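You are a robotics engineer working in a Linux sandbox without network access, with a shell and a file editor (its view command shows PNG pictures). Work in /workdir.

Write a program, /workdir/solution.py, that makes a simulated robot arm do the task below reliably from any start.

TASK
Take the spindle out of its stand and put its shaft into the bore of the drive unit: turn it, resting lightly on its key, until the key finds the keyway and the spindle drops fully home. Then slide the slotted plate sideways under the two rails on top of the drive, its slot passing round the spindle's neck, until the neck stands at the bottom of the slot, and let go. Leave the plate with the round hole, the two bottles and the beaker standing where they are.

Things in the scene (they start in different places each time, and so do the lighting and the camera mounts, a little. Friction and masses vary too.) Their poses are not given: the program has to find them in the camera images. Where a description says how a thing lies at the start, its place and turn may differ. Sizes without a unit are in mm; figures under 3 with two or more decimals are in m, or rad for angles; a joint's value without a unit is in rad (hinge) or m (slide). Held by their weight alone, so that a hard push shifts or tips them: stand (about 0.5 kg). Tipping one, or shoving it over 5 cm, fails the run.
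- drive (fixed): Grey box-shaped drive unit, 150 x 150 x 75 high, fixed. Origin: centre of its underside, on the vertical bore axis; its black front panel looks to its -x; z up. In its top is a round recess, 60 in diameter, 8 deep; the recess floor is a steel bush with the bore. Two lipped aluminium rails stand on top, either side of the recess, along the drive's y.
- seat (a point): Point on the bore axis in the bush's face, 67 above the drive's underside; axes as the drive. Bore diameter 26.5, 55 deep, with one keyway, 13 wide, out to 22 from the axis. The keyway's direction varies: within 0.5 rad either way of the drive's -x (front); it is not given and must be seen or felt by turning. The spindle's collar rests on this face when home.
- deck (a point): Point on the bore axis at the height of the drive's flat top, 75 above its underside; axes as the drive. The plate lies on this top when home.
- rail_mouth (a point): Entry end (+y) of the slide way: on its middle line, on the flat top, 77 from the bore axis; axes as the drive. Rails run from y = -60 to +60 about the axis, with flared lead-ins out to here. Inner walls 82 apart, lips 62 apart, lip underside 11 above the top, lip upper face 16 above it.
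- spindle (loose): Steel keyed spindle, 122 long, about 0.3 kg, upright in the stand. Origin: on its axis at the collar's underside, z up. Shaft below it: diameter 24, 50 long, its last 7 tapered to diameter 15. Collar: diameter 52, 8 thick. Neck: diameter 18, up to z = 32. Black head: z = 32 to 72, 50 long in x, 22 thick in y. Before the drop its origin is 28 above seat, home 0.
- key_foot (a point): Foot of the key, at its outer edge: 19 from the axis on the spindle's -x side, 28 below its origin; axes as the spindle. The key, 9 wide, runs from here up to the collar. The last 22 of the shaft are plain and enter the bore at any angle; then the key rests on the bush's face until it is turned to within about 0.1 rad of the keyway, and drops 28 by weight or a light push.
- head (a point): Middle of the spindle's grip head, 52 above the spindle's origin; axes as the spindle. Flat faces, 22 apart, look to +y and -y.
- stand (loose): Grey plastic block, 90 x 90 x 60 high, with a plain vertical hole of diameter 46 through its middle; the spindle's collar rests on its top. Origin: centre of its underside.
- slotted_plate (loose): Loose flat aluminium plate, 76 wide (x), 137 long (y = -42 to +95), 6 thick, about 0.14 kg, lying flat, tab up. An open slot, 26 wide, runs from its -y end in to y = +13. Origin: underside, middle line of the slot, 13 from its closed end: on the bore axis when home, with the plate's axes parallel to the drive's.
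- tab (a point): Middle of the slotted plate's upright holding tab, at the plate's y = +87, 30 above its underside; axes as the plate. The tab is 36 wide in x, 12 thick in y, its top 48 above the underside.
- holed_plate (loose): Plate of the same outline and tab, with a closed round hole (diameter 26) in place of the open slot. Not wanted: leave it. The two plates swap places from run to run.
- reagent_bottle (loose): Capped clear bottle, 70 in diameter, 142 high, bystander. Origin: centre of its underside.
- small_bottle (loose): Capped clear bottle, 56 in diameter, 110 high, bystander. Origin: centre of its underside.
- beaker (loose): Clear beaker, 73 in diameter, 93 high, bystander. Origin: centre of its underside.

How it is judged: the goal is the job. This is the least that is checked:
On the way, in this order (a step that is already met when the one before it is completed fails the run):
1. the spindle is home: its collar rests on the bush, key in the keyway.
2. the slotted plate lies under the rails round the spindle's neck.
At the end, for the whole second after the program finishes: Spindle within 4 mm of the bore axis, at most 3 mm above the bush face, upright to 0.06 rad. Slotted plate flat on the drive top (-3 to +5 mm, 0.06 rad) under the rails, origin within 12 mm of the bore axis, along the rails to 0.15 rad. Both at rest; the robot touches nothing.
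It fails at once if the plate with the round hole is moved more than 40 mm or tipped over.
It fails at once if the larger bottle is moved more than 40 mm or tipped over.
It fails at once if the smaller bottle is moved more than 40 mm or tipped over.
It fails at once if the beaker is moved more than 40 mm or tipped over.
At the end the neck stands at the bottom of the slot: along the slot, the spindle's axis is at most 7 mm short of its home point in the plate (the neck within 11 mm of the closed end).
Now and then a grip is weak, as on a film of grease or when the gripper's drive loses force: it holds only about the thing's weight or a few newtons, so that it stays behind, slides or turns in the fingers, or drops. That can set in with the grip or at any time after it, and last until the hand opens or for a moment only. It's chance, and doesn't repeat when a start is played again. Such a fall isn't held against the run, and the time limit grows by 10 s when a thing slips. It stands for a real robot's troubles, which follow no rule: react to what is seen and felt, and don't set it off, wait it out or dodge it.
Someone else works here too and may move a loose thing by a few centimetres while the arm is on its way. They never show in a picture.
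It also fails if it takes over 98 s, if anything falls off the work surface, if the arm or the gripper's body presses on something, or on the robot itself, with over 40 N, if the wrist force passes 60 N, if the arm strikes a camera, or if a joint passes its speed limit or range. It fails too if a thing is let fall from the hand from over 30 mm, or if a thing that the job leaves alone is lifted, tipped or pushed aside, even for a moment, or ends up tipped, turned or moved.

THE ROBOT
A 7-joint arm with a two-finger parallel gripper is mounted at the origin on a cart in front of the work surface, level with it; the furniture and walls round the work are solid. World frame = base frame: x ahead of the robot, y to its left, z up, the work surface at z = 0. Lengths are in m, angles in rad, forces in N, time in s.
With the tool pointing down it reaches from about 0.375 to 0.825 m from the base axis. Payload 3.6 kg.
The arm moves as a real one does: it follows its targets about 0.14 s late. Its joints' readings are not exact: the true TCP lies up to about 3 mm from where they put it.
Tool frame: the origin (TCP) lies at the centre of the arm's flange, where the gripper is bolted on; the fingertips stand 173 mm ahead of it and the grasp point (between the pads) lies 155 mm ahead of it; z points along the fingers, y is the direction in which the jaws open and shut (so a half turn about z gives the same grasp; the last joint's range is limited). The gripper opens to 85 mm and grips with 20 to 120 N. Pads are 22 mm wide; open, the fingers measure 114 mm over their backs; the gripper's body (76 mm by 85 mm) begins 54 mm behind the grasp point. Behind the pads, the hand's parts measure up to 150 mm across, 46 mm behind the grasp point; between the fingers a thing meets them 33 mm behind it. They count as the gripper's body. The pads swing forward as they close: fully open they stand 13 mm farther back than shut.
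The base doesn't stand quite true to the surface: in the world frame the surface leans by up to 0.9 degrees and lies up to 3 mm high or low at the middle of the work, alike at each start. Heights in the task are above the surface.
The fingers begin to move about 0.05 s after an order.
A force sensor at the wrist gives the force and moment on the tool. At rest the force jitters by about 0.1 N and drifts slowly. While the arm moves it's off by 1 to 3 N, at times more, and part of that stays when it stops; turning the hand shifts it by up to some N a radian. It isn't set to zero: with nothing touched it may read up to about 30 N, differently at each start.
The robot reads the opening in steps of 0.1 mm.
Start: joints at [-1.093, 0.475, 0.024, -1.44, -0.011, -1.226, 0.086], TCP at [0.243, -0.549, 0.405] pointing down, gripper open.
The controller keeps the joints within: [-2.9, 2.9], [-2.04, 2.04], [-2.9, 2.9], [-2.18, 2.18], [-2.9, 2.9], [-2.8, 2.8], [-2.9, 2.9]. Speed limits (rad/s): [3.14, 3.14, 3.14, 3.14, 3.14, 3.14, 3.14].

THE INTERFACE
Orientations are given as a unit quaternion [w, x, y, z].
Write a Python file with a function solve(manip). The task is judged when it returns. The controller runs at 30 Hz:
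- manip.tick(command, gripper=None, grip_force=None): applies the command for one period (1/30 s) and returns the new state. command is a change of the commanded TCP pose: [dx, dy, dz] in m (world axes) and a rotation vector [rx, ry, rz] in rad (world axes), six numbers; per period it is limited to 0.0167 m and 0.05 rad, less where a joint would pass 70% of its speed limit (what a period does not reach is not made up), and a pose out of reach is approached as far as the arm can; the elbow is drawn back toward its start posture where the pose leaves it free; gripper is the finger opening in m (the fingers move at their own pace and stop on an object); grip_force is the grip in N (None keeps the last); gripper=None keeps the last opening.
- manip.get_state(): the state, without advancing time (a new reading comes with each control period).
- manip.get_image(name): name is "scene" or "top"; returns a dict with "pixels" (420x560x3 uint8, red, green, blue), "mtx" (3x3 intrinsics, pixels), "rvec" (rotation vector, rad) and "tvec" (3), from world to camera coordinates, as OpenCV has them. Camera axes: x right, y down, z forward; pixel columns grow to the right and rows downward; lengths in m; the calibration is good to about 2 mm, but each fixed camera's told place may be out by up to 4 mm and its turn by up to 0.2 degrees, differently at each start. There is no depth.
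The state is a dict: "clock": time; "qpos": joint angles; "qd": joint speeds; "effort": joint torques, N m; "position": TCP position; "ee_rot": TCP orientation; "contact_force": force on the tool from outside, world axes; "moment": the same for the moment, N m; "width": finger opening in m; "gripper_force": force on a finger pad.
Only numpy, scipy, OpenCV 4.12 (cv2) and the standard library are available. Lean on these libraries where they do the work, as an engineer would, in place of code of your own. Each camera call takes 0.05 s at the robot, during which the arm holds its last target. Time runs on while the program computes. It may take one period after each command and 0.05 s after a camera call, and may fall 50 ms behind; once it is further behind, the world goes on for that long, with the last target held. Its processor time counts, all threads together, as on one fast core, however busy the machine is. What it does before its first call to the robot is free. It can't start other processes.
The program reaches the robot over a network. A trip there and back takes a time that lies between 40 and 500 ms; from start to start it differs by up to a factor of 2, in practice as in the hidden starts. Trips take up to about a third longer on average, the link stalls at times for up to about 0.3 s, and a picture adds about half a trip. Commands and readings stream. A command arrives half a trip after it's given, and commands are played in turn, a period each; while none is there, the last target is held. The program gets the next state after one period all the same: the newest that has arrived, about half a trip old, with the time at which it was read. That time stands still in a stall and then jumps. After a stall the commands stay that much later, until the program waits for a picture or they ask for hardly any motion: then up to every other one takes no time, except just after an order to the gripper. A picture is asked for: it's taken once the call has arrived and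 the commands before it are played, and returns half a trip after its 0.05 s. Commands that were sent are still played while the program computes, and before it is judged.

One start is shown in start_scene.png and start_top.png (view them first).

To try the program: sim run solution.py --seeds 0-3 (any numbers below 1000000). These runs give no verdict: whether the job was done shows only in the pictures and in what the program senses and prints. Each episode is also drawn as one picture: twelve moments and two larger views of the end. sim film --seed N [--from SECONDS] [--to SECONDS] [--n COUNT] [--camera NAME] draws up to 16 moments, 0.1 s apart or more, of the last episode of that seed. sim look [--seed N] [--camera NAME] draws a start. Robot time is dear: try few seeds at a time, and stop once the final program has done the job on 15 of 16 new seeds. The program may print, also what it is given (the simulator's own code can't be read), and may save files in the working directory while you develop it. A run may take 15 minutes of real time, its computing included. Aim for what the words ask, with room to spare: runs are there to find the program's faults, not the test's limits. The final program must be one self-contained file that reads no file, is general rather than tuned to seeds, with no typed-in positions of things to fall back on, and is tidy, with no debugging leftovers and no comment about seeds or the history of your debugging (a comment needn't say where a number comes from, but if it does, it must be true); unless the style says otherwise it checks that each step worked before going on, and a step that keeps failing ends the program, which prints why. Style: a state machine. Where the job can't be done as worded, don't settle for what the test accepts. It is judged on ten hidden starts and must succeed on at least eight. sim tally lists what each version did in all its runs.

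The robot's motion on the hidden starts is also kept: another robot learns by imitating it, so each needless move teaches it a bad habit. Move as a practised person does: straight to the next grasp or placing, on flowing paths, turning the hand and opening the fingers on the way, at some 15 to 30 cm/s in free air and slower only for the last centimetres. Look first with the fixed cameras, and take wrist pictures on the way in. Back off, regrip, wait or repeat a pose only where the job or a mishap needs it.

View /workdir/start_scene.png

View /workdir/start_top.png

```bash
cd /workdir; ls -la; sim --help; sim run --help; sim look --help; sim film --help; nproc; python3 -c "import scipy, numpy, cv2; print(scipy.__version__, numpy.__version__, cv2.__version__)"; pip list 2>/dev/null
```

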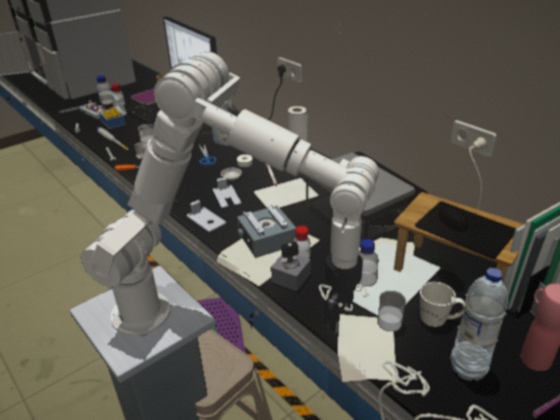

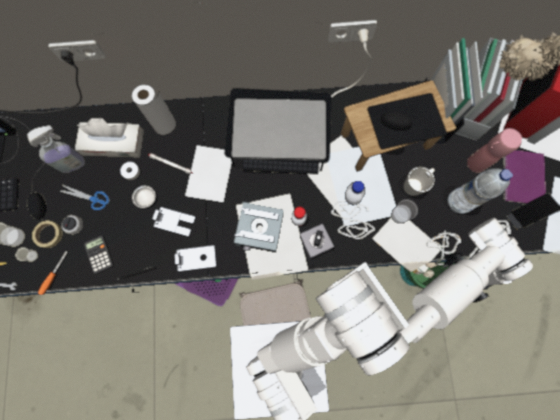

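```text
total 684
drwxr-xr-x  3 agent agent   4096 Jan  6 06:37 .
drwxr-xr-x 23 root  root    4096 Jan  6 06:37 ..
drwxr-xr-x  2 agent agent   4096 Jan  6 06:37 pics
-rw-r--r--  1 agent agent 349962 Jan  1  1970 start_scene.png
-rw-r--r--  1 agent agent 334575 Jan  1  1970 start_top.png
usage: sim [-h] {run,look,film,tally} ...

positional arguments:
  {run,look,film,tally}

options:
  -h, --help            show this help message and exit
usage: sim run [-h] [--seeds SEEDS] [--film] program

positional arguments:
  program

options:
  -h, --help     show this help message and exit
  --seeds SEEDS
  --film
usage: sim look [-h] [--seed SEED] [--camera CAMERA]

options:
  -h, --help       show this help message and exit
  --seed SEED
  --camera CAMERA
usage: sim film [-h] [--seed SEED] [--from START] [--to STOP] [--n N]
                [--camera CAMERA]

options:
  -h, --help       show this help message and exit
  --seed SEED
  --from START
  --to STOP
  --n N
  --camera CAMERA
4
1.16.1 2.3.5 4.12.0
```

```bash
cd /workdir; mkdir -p data; cat > grab.py <<'E'
import numpy as np, pickle, time, os
def solve(manip):
    s=manip.get_state(); print(s)
    out={}
    for n in ("top","scene"):
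        out[n]=manip.get_image(n); print(n,{k:v for k,v in out[n].items() if k!='pixels'})
        print(manip.get_state()['clock'])
    out['top2']=manip.get_image('top')
    out['scene2']=manip.get_image('scene')
    out['state']=s
    for i in range(5): print(manip.tick([0]*6)['clock'])
    k=len(os.listdir('/workdir/data'))
    pickle.dump(out,open('/workdir/data/g_%d_%d.pkl'%(time.time()*1000,os.getpid()),'wb'))
E
time sim run grab.py --seeds 0-1; ls -la data pics; time sim look --seed 2; sim tally
```

```text
seed 0: ran (2.8 s)
  peaks (forces smoothed over 0.04 s; joint_speed as a share of its limit): {'wrist_N': 0.01, 'joint_speed': 0.0}
  printed:
    {'clock': 0.0, 'qpos': array([-1.09202463,  0.47555007,  0.0264304 , -1.44378882, -0.00817616,
           -1.22407068,  0.08435642]), 'qd': array([-2.46228593e-04, -1.07556755e-03, -9.20073646e-04, -1.78075067e-05,
            3.05874769e-04,  1.25070629e-03,  2.25553412e-05]), 'effort': array([-1.27493759e-01, -4.85444975e+01, -2.48053027e+00,  1.36203019e+01,
           -1.22196600e+00, -9.69667410e-04,  2.16331504e-02]), 'position': array([ 0.24492231, -0.54708784,  0.40302699]), 'ee_rot': array([-2.33590628e-03,  8.39277336e-01, -5.43698445e-01,  3.12197305e-04]), 'contact_force': array([  6.08706841,  11.7998448 , -19.77115032]), 'moment': array([ 0.37324195, -0.01671843,  0.10378026]), 'gripper_force': 0.0, 'width': 0.085455}
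    top {'mtx': array([[376.39973115,   0.        , 279.08855931],
           [  0.        , 376.39973115, 214.23421614],
           [  0.        ,   0.        ,   1.        ]]), 'rvec': array([ 2.10342713, -2.10801681,  0.24232392]), 'tvec': array([-0.02504878,  0.52772625,  1.28940022])}
    0.2
    scene {'mtx': array([[515.16633824,   0.        , 286.6850501 ],
           [  0.        , 515.16633824, 218.08295977],
           [  0.        ,   0.        ,   1.        ]]), 'rvec': array([ 2.06410692, -0.76933164,  0.37828494]), 'tvec': array([-0.41084905,  0.24045794,  1.48453946])}
    0.5583
    1.1833
    1.225
    1.2417
    1.275
    1.3167
seed 1: ran (2.7 s)
  peaks (forces smoothed over 0.04 s; joint_speed as a share of its limit): {'wrist_N': 0.01, 'joint_speed': 0.0}
  printed:
    {'clock': 0.0, 'qpos': array([-1.09202036,  0.47555398,  0.02642446, -1.44379306, -0.00817495,
           -1.22405941,  0.08434799]), 'qd': array([-8.43153242e-05, -6.64365818e-04,  1.19239942e-03,  9.40063453e-04,
            4.44862210e-04,  4.10250016e-04,  3.39772948e-04]), 'effort': array([-1.24343586e-01, -4.85210572e+01, -2.46926167e+00,  1.36482049e+01,
           -1.20108570e+00,  8.03304101e-03,  2.12661387e-02]), 'position': array([ 0.2449226 , -0.54708837,  0.4030233 ]), 'ee_rot': array([-2.33453469e-03,  8.39279242e-01, -5.43695509e-01,  3.13207930e-04]), 'contact_force': array([  1.78495773, -11.17748174,  -5.09632517]), 'moment': array([ 0.02877289, -0.00339056,  0.00759445]), 'gripper_force': 0.0, 'width': 0.085455}
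    top {'mtx': array([[376.39973115,   0.        , 279.08855931],
           [  0.        , 376.39973115, 214.23421614],
           [  0.        ,   0.        ,   1.        ]]), 'rvec': array([ 2.10198098, -2.14067153,  0.2227602 ]), 'tvec': array([-0.03693896,  0.49812904,  1.2984572 ])}
    0.2
    scene {'mtx': array([[515.16633824,   0.        , 286.6850501 ],
           [  0.        , 515.16633824, 218.08295977],
           [  0.        ,   0.        ,   1.        ]]), 'rvec': array([ 2.07179534, -0.74790021,  0.39944846]), 'tvec': array([-0.42642741,  0.25206655,  1.46441402])}
    0.4667
    1.0917
    1.1167
    1.15
    1.1917
    1.225
seed 0 drawn, picture: /workdir/pics/film_2_0.png
seed 1 drawn, picture: /workdir/pics/film_2_1.png
2 run
data:
total 5528
drwxr-xr-x 2 agent agent    4096 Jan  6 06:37 .
drwxr-xr-x 4 agent agent    4096 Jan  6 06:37 ..
-rw-r--r-- 1 agent agent 2824316 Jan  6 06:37 g_1799217467497_867.pkl
-rw-r--r-- 1 agent agent 2824316 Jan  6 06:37 g_1799217467612_868.pkl

pics:
total 1428
drwxr-xr-x 2 agent agent   4096 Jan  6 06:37 .
drwxr-xr-x 4 agent agent   4096 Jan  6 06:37 ..
-rw-r--r-- 1 agent agent 703496 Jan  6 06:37 film_2_0.png
-rw-r--r-- 1 agent agent 748461 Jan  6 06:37 film_2_1.png
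picture: /workdir/pics/look_1.png
version 1, grab.py: 2 runs, on seeds 0-1; peak wrist force 0 N, highest fall 0 mm, largest shift of a thing to be left alone 0 mm
The program as it stands hasn't run.

real	0m11.636s
user	0m0.018s
sys	0m0.009s

real	0m2.589s
user	0m0.021s
sys	0m0.004s
```

```bash
cd /workdir; cat > v.py <<'E'
import pickle,glob,cv2,numpy as np
fs=sorted(glob.glob('data/g_*.pkl'))
for i,f in enumerate(fs):
    d=pickle.load(open(f,'rb'))
    for n,box in (('top',(140,185,360,295)),('scene',(170,165,390,305))):
        im=d[n]['pixels'][...,::-1]
        R=cv2.Rodrigues(d[n]['rvec'])[0]; print(n,-R.T@d[n]['tvec'], R[2])
        print(np.std(im.astype(float)-d[n+'2']['pixels'][...,::-1],axis=(0,1)))
        c=im[box[1]:box[3],box[0]:box[2]]
        cv2.imwrite(f'c_{n}_{i}.png',cv2.resize(c,None,fx=7,fy=7,interpolation=cv2.INTER_CUBIC))
E
python3 v.py
```

View /workdir/c_top_0.png

View /workdir/c_scene_0.png

View /workdir/pics/film_2_1.png

View /workdir/pics/look_1.png

```text
top [ 0.23105182 -0.02967848  1.3715766 ] [ 0.19751617 -0.0121177  -0.98022473]
[1.7529991  1.74300896 1.67762365]
scene [-0.35749975 -1.08553243  1.04100892] [ 0.52973851  0.63016126 -0.56769172]
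[1.92618676 1.84125412 1.84026759]
top [ 0.2287835  -0.01822085  1.3744095 ] [ 0.22161361 -0.00591548 -0.97511662]
[1.64708048 1.66040401 1.60435673]
scene [-0.37277588 -1.10335244  1.03640046] [ 0.52368391  0.63297185 -0.570177  ]
[1.83321206 1.78204575 1.78626741]
```

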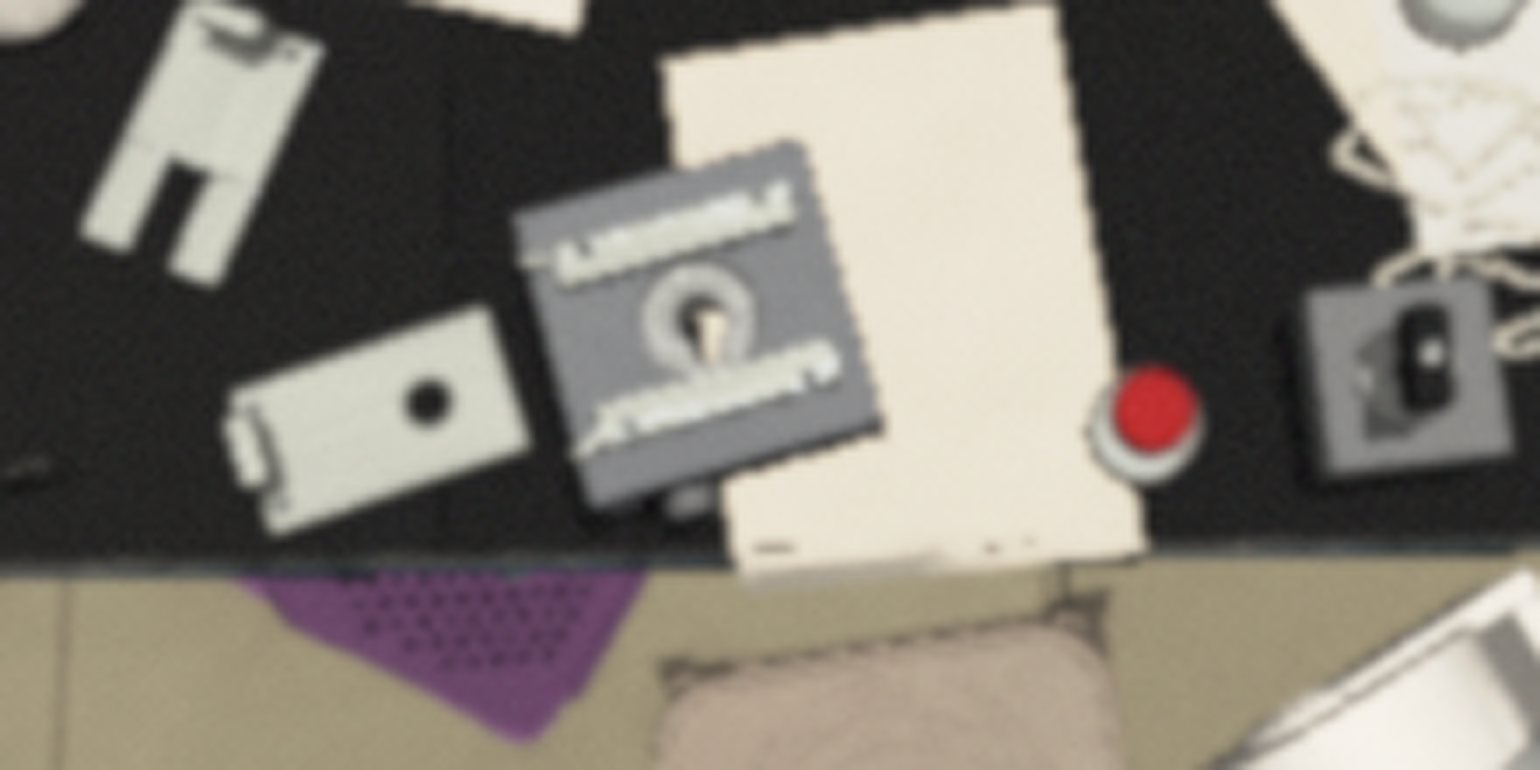

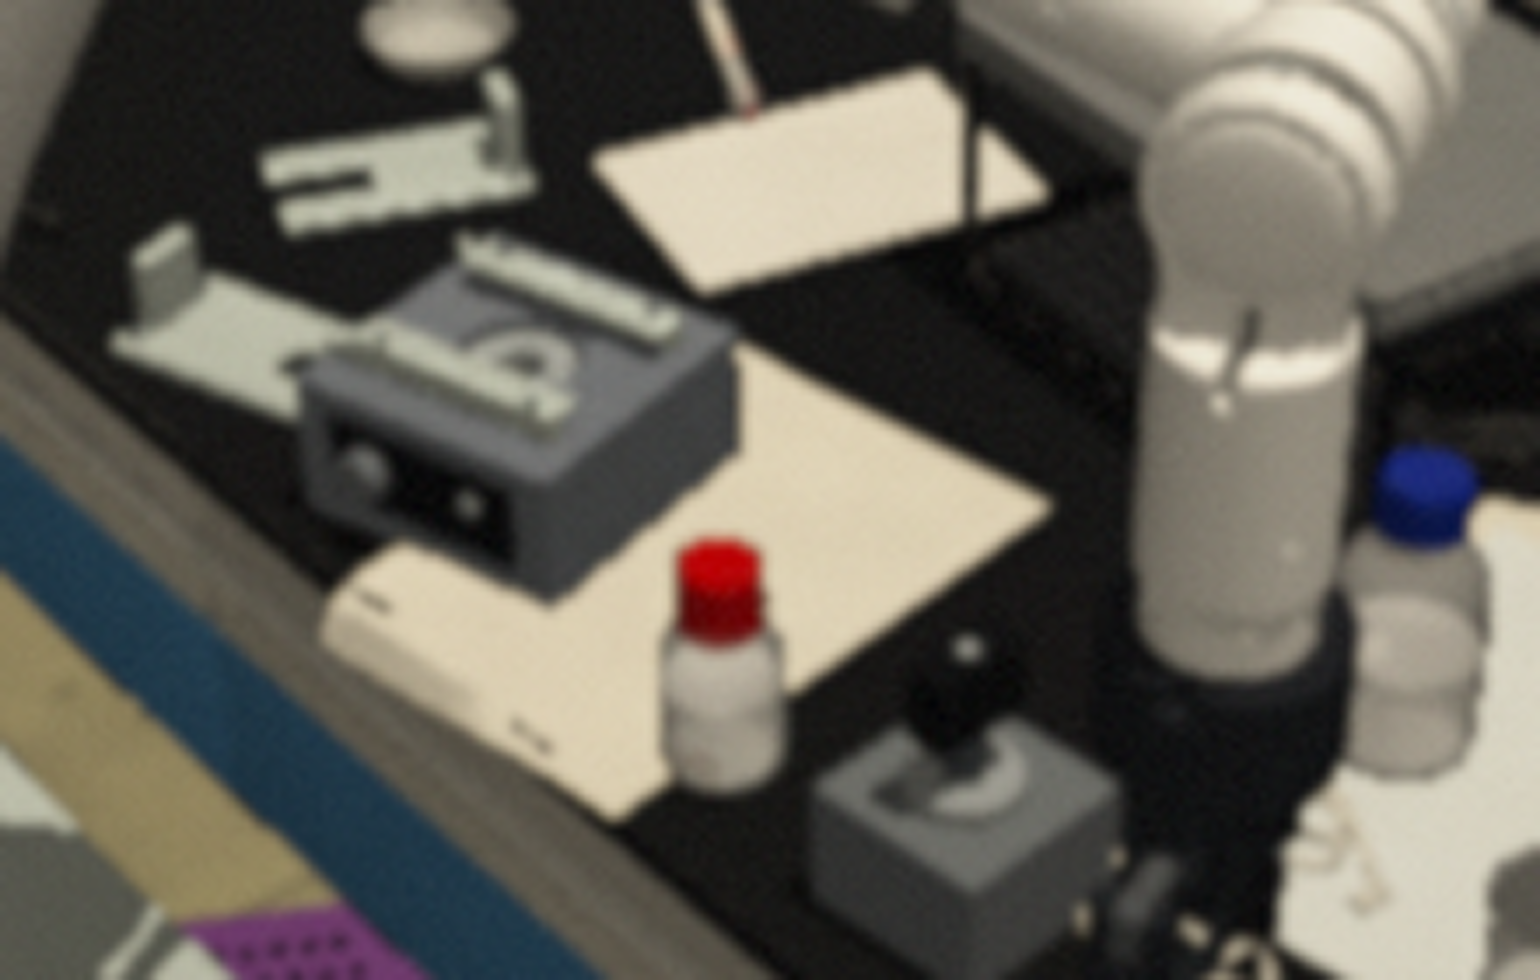

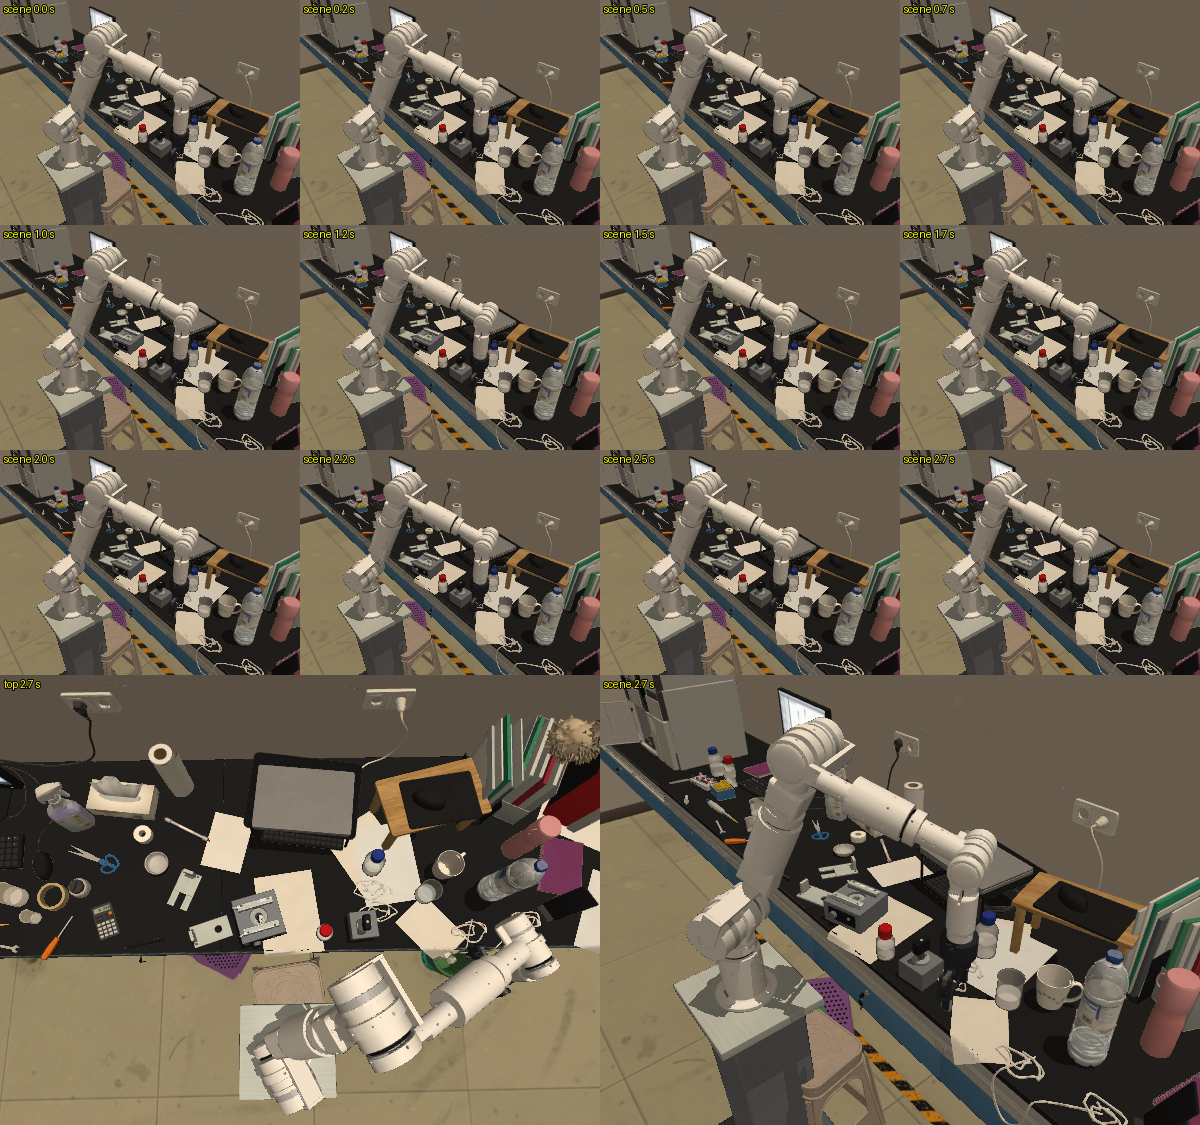

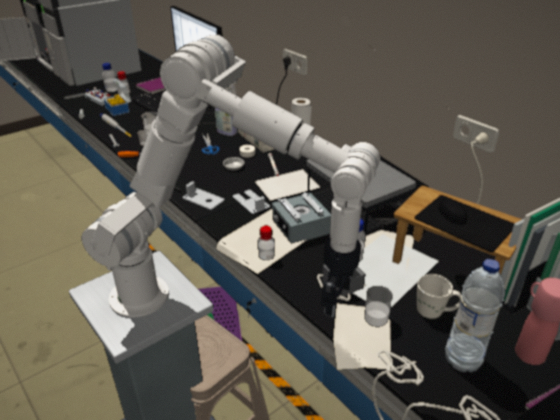

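```bash
cd /workdir; cat > grab.py <<'E'
import numpy as np, pickle, time, os
def solve(manip):
    out={}
    for n in ("top","scene"):
        out[n]=manip.get_image(n)
    f='/workdir/data/g_%d_%d.pkl'%(time.time()*1000,os.getpid())
    print(f, manip.get_state()['clock'])
    pickle.dump(out,open(f,'wb'))
E
sim run grab.py --seeds 2-17 > log.txt; grep -E "^seed.*ran|pkl" log.txt | paste - - | tee map.txt
awk '{s=$2; sub(":","",s); system("mv " $6 " data/s" s ".pkl")}' map.txt; ls data
```

```text
seed 2: ran (1.95 s)	    /workdir/data/g_1799217505557_970.pkl 0.5667
seed 3: ran (1.98 s)	    /workdir/data/g_1799217506457_972.pkl 0.5667
seed 4: ran (1.82 s)	    /workdir/data/g_1799217507456_969.pkl 0.4583
seed 5: ran (1.9 s)	    /workdir/data/g_1799217507401_971.pkl 0.5417
seed 6: ran (2.0 s)	    /workdir/data/g_1799217511590_1001.pkl 0.6
seed 7: ran (1.98 s)	    /workdir/data/g_1799217512536_1004.pkl 0.5917
seed 8: ran (2.04 s)	    /workdir/data/g_1799217513852_1007.pkl 0.625
seed 9: ran (2.0 s)	    /workdir/data/g_1799217513679_1015.pkl 0.5917
seed 10: ran (1.74 s)	    /workdir/data/g_1799217516721_1033.pkl 0.375
seed 11: ran (1.91 s)	    /workdir/data/g_1799217517725_1036.pkl 0.5083
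seed 12: ran (1.78 s)	    /workdir/data/g_1799217519091_1039.pkl 0.4167
seed 13: ran (1.77 s)	    /workdir/data/g_1799217519333_1047.pkl 0.4083
seed 14: ran (1.83 s)	    /workdir/data/g_1799217521796_1065.pkl 0.4667
seed 15: ran (1.92 s)	    /workdir/data/g_1799217522838_1068.pkl 0.5333
seed 16: ran (1.77 s)	    /workdir/data/g_1799217524220_1076.pkl 0.4083
seed 17: ran (1.76 s)	    /workdir/data/g_1799217524194_1079.pkl 0.3917
g_1799217467497_867.pkl
g_1799217467612_868.pkl
s10.pkl
s11.pkl
s12.pkl
s13.pkl
s14.pkl
s15.pkl
s16.pkl
s17.pkl
s2.pkl
s3.pkl
s4.pkl
s5.pkl
s6.pkl
s7.pkl
s8.pkl
s9.pkl
```

```bash
cd /workdir; cat > v.py <<'E'
import pickle,glob,cv2,numpy as np,os
for f in glob.glob('data/g_*.pkl'):
    d=pickle.load(open(f,'rb')); os.rename(f,'data/s%d.pkl'%(0 if abs(d['top']['tvec'][0]+0.02504878)<1e-6 else 1))
def rect(v,z,x0=0.30,x1=0.85,y0=-0.50,y1=0.50,res=0.0016):
    xs=np.arange(x1,x0,-res); ys=np.arange(y1,y0,-res)
    Y,X=np.meshgrid(ys,xs); P=np.stack([X,Y,0*X+z],-1)
    R=cv2.Rodrigues(v['rvec'])[0]; c=(P@R.T+v['tvec'])@v['mtx'].T
    return cv2.remap(v['pixels'][...,::-1],(c[...,0]/c[...,2]).astype('f4'),(c[...,1]/c[...,2]).astype('f4'),cv2.INTER_CUBIC)
ims=[];sc=[]
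for i in range(18):
    d=pickle.load(open(f'data/s{i}.pkl','rb'))
    im=rect(d['top'],0.03); cv2.putText(im,str(i),(5,25),0,1,(0,255,255),2); ims.append(im)
    im=cv2.resize(d['scene']['pixels'][150:330,160:430,::-1],None,fx=2.3,fy=2.3,interpolation=cv2.INTER_CUBIC);cv2.putText(im,str(i),(5,25),0,1,(0,255,255),2); sc.append(im)
for k in range(2):
    cv2.imwrite(f'm{k}.png',np.vstack([np.hstack(ims[9*k+3*j:9*k+3*j+3]) for j in range(3)]))
    cv2.imwrite(f'n{k}.png',np.vstack([np.hstack(sc[9*k+3*j:9*k+3*j+3]) for j in range(3)]))
E
python3 v.py
```

View /workdir/m0.png

View /workdir/m1.png

View /workdir/n0.png

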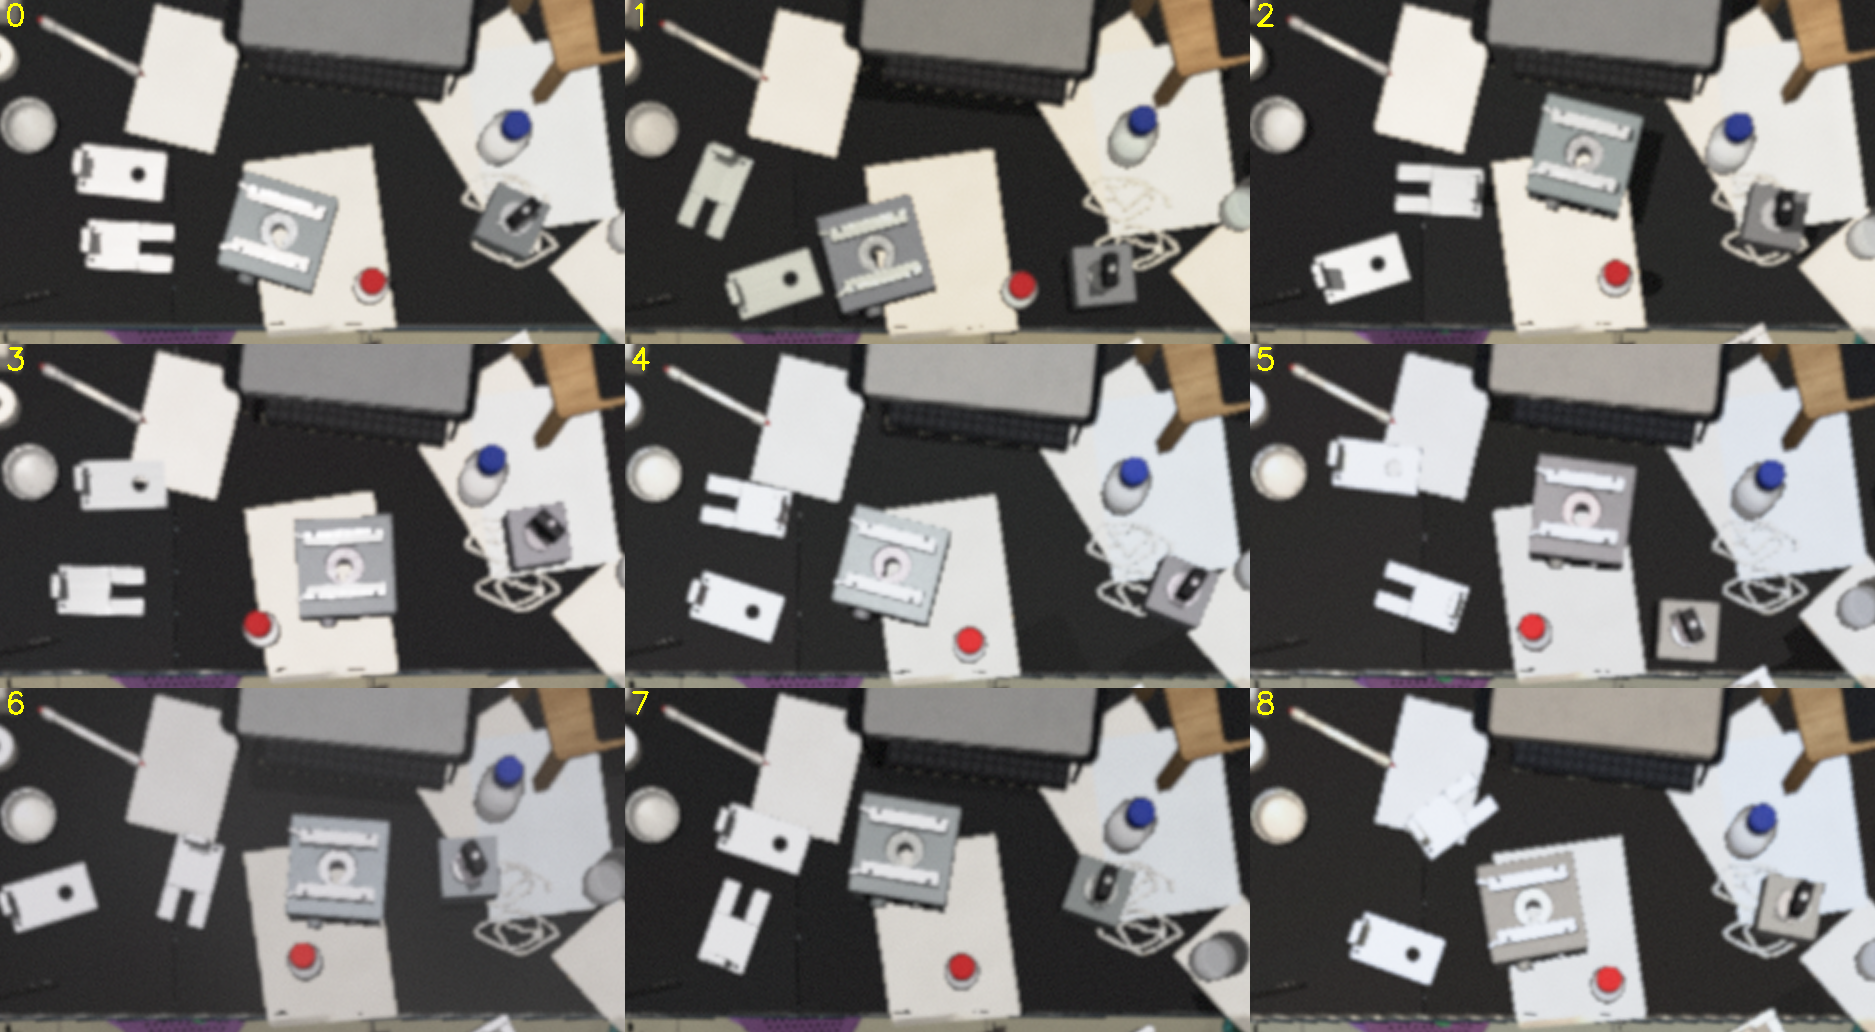

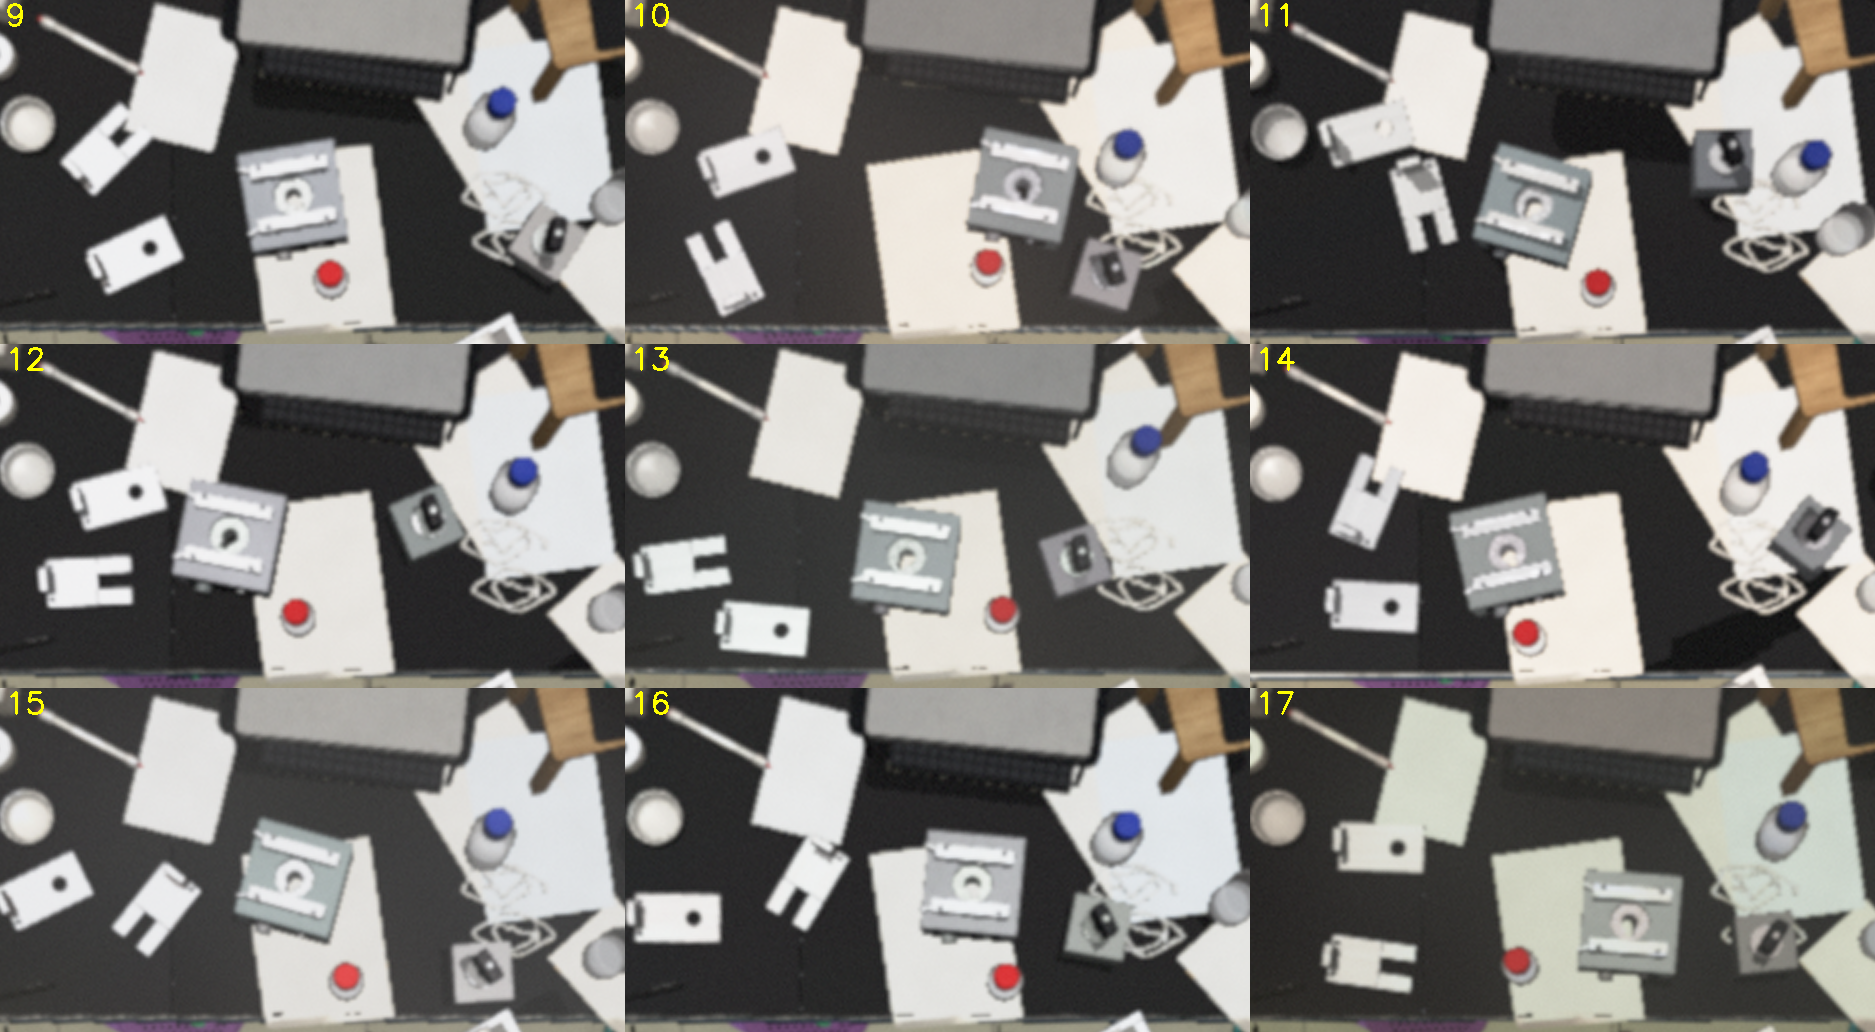

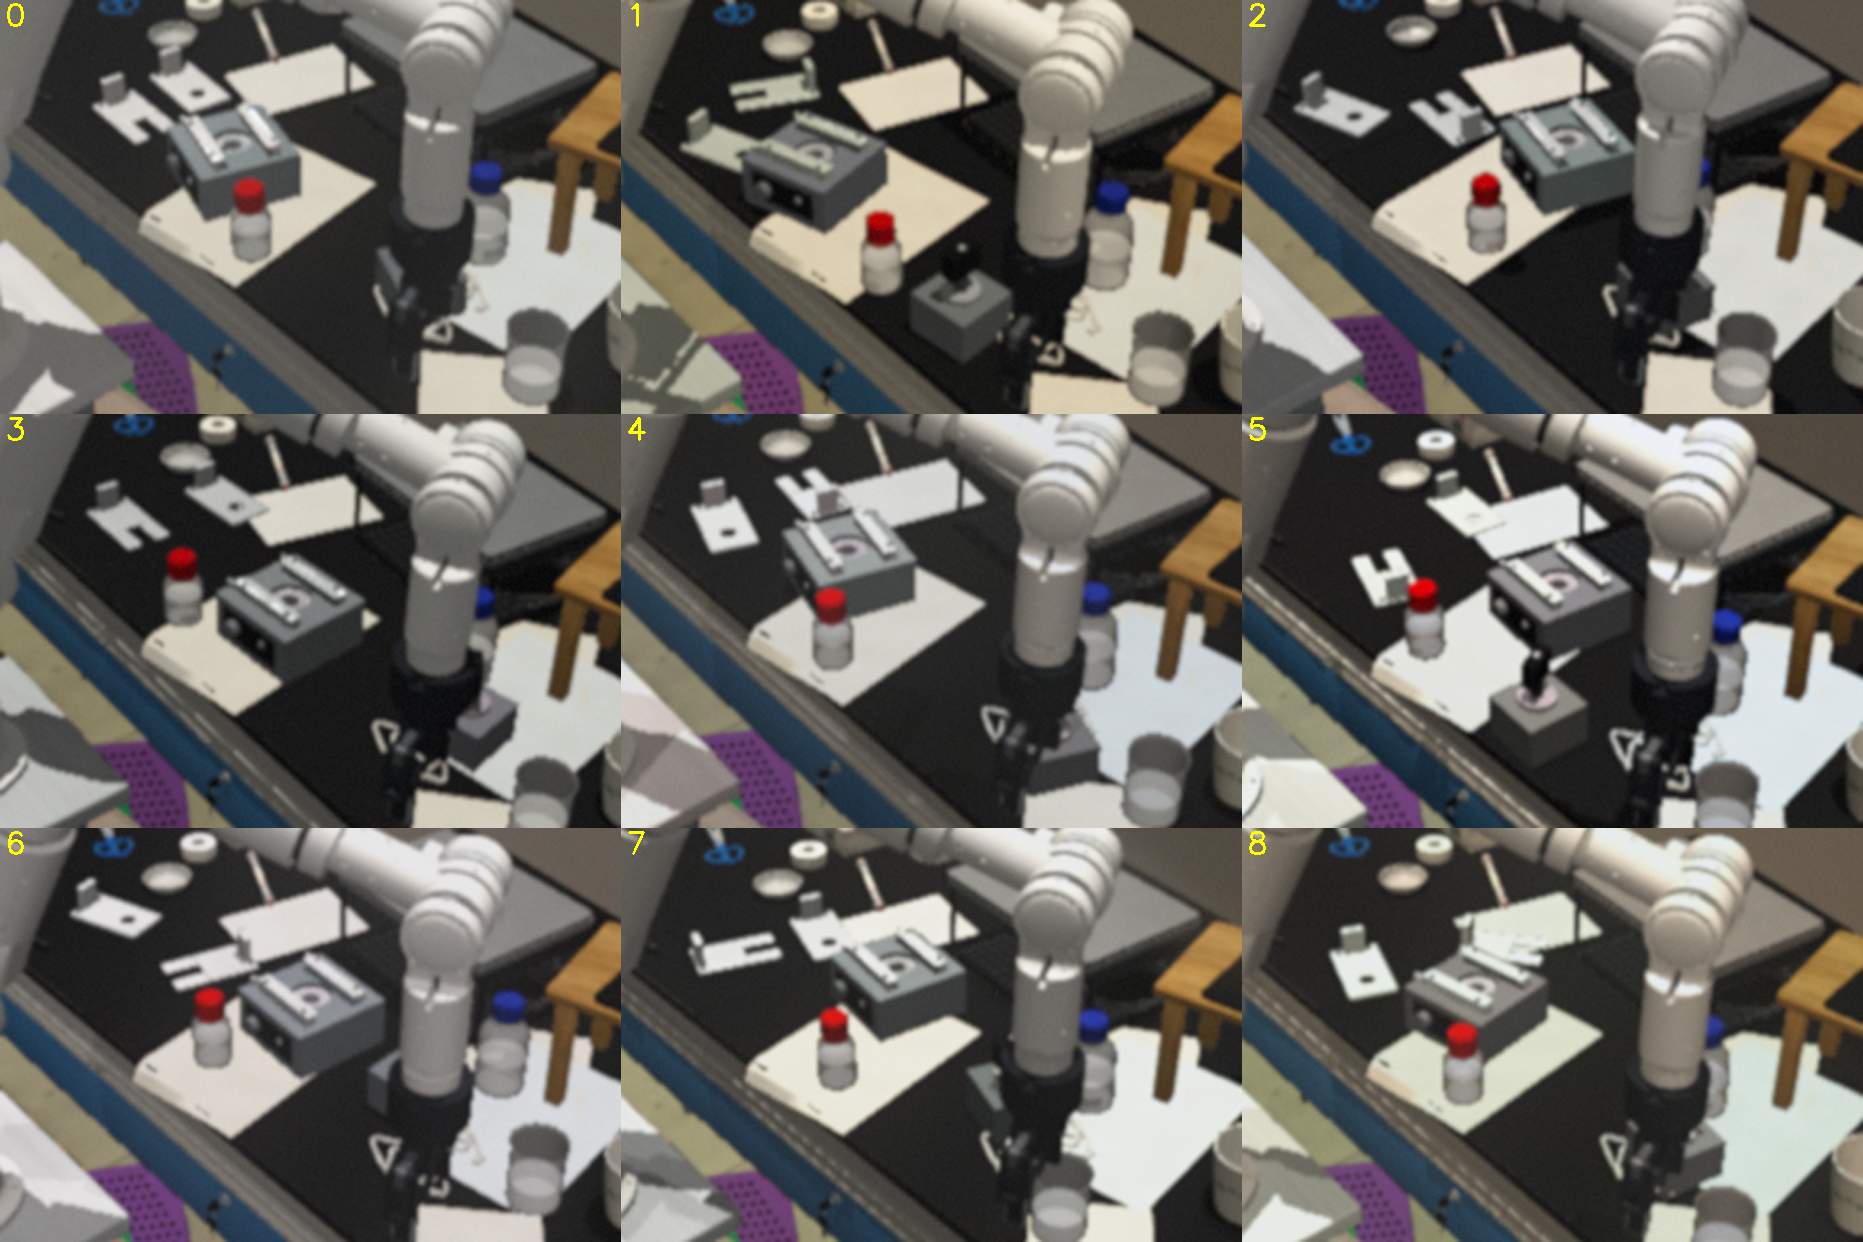

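```bash
cd /workdir; cat > u.py <<'E'
import pickle,cv2,numpy as np
def load(i): return pickle.load(open(f'data/s{i}.pkl','rb'))
def proj(v,P):
    R=cv2.Rodrigues(v['rvec'])[0]; c=(np.asarray(P)@R.T+v['tvec'])@v['mtx'].T
    return c[...,:2]/c[...,2:]
def rect(v,z,x0=0.30,x1=0.85,y0=-0.50,y1=0.50,res=0.0016):
    xs=np.arange(x1,x0,-res); ys=np.arange(y1,y0,-res)
    Y,X=np.meshgrid(ys,xs); c=proj(v,np.stack([X,Y,0*X+z],-1)).astype('f4')
    return cv2.remap(np.ascontiguousarray(v['pixels'][...,::-1]),c[...,0],c[...,1],cv2.INTER_CUBIC)
def crop(v,P,r=30,s=8):
    u=np.round(proj(v,P)).astype(int)
    return cv2.resize(np.ascontiguousarray(v['pixels'][u[1]-r:u[1]+r,u[0]-r:u[0]+r,::-1]),None,fx=s,fy=s,interpolation=cv2.INTER_CUBIC)
def tile(ims,n):
    ims=list(ims)
    while len(ims)%n: ims.append(ims[0]*0)
    return np.vstack([np.hstack(ims[i:i+n]) for i in range(0,len(ims),n)])
E
cat > v.py <<'E'
from u import *
def w(px,py): return [0.85-(py%344)*.0016,0.5-(px%625)*.0016,0.03]
L=[(8,1450,815),(5,1375,465),(14,1365,500),(0,280,232),(12,230,537),(8,1535,905),(0,515,218),(5,1688,627),(11,1725,160)]
ims=[]
for s,a,b in L:
    d=load(s); ims+= [crop(d['top'],w(a,b),32,5),crop(d['scene'],w(a,b),32,5)]
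cv2.imwrite('a.png',tile(ims,6))
# camera spread from static clutter
ref=None
for i in range(18):
    d=load(i); o=[]
    for n in ('top','scene'):
      for box in ((0.68,0.85,0.1,0.5),(0.35,0.75,0.52,0.8)):
        im=cv2.cvtColor(rect(d[n],0,*box,res=0.001),6).astype('f4')
        if i==0: ref=ref or {}; ref[n,box]=im
        r=cv2.matchTemplate(im,ref[n,box][25:-25,25:-25],cv2.TM_CCOEFF_NORMED); p=cv2.minMaxLoc(r)[3]
        o.append((25-p[1],25-p[0]))
    print(i,o)
E
python3 v.py
```

View /workdir/a.png

```text
0 [(0, 0), (0, 0), (0, 0), (0, 0)]
1 [(-7, 5), (-7, 4), (0, 1), (-4, -7)]
2 [(0, 2), (0, 3), (-3, 6), (-6, 1)]
3 [(-5, -2), (-6, -4), (-6, -5), (-12, -21)]
4 [(-9, -1), (-7, -2), (-11, -2), (-15, -14)]
5 [(-3, 0), (-5, -2), (-3, -1), (-11, -15)]
6 [(-3, 1), (-5, -1), (-1, 2), (-4, -8)]
7 [(-2, 2), (-4, 1), (-4, -3), (-8, -13)]
8 [(-4, 0), (-5, -1), (2, -1), (-3, -18)]
9 [(3, 2), (2, 1), (1, 7), (-4, -4)]
10 [(-3, 2), (-3, 2), (5, 5), (1, -8)]
11 [(-10, -1), (-11, -2), (-12, -7), (-16, -25)]
12 [(-2, 2), (-2, 2), (-3, -7), (-8, -19)]
13 [(-1, 1), (-2, 0), (-1, -1), (2, 4)]
14 [(-7, 6), (-9, 4), (-1, 7), (-5, 3)]
15 [(-5, 4), (-6, 3), (3, -2), (0, -10)]
16 [(-6, -3), (-7, -4), (2, 1), (1, -3)]
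17 [(-7, 2), (-8, 1), (-6, 1), (-10, -5)]
```

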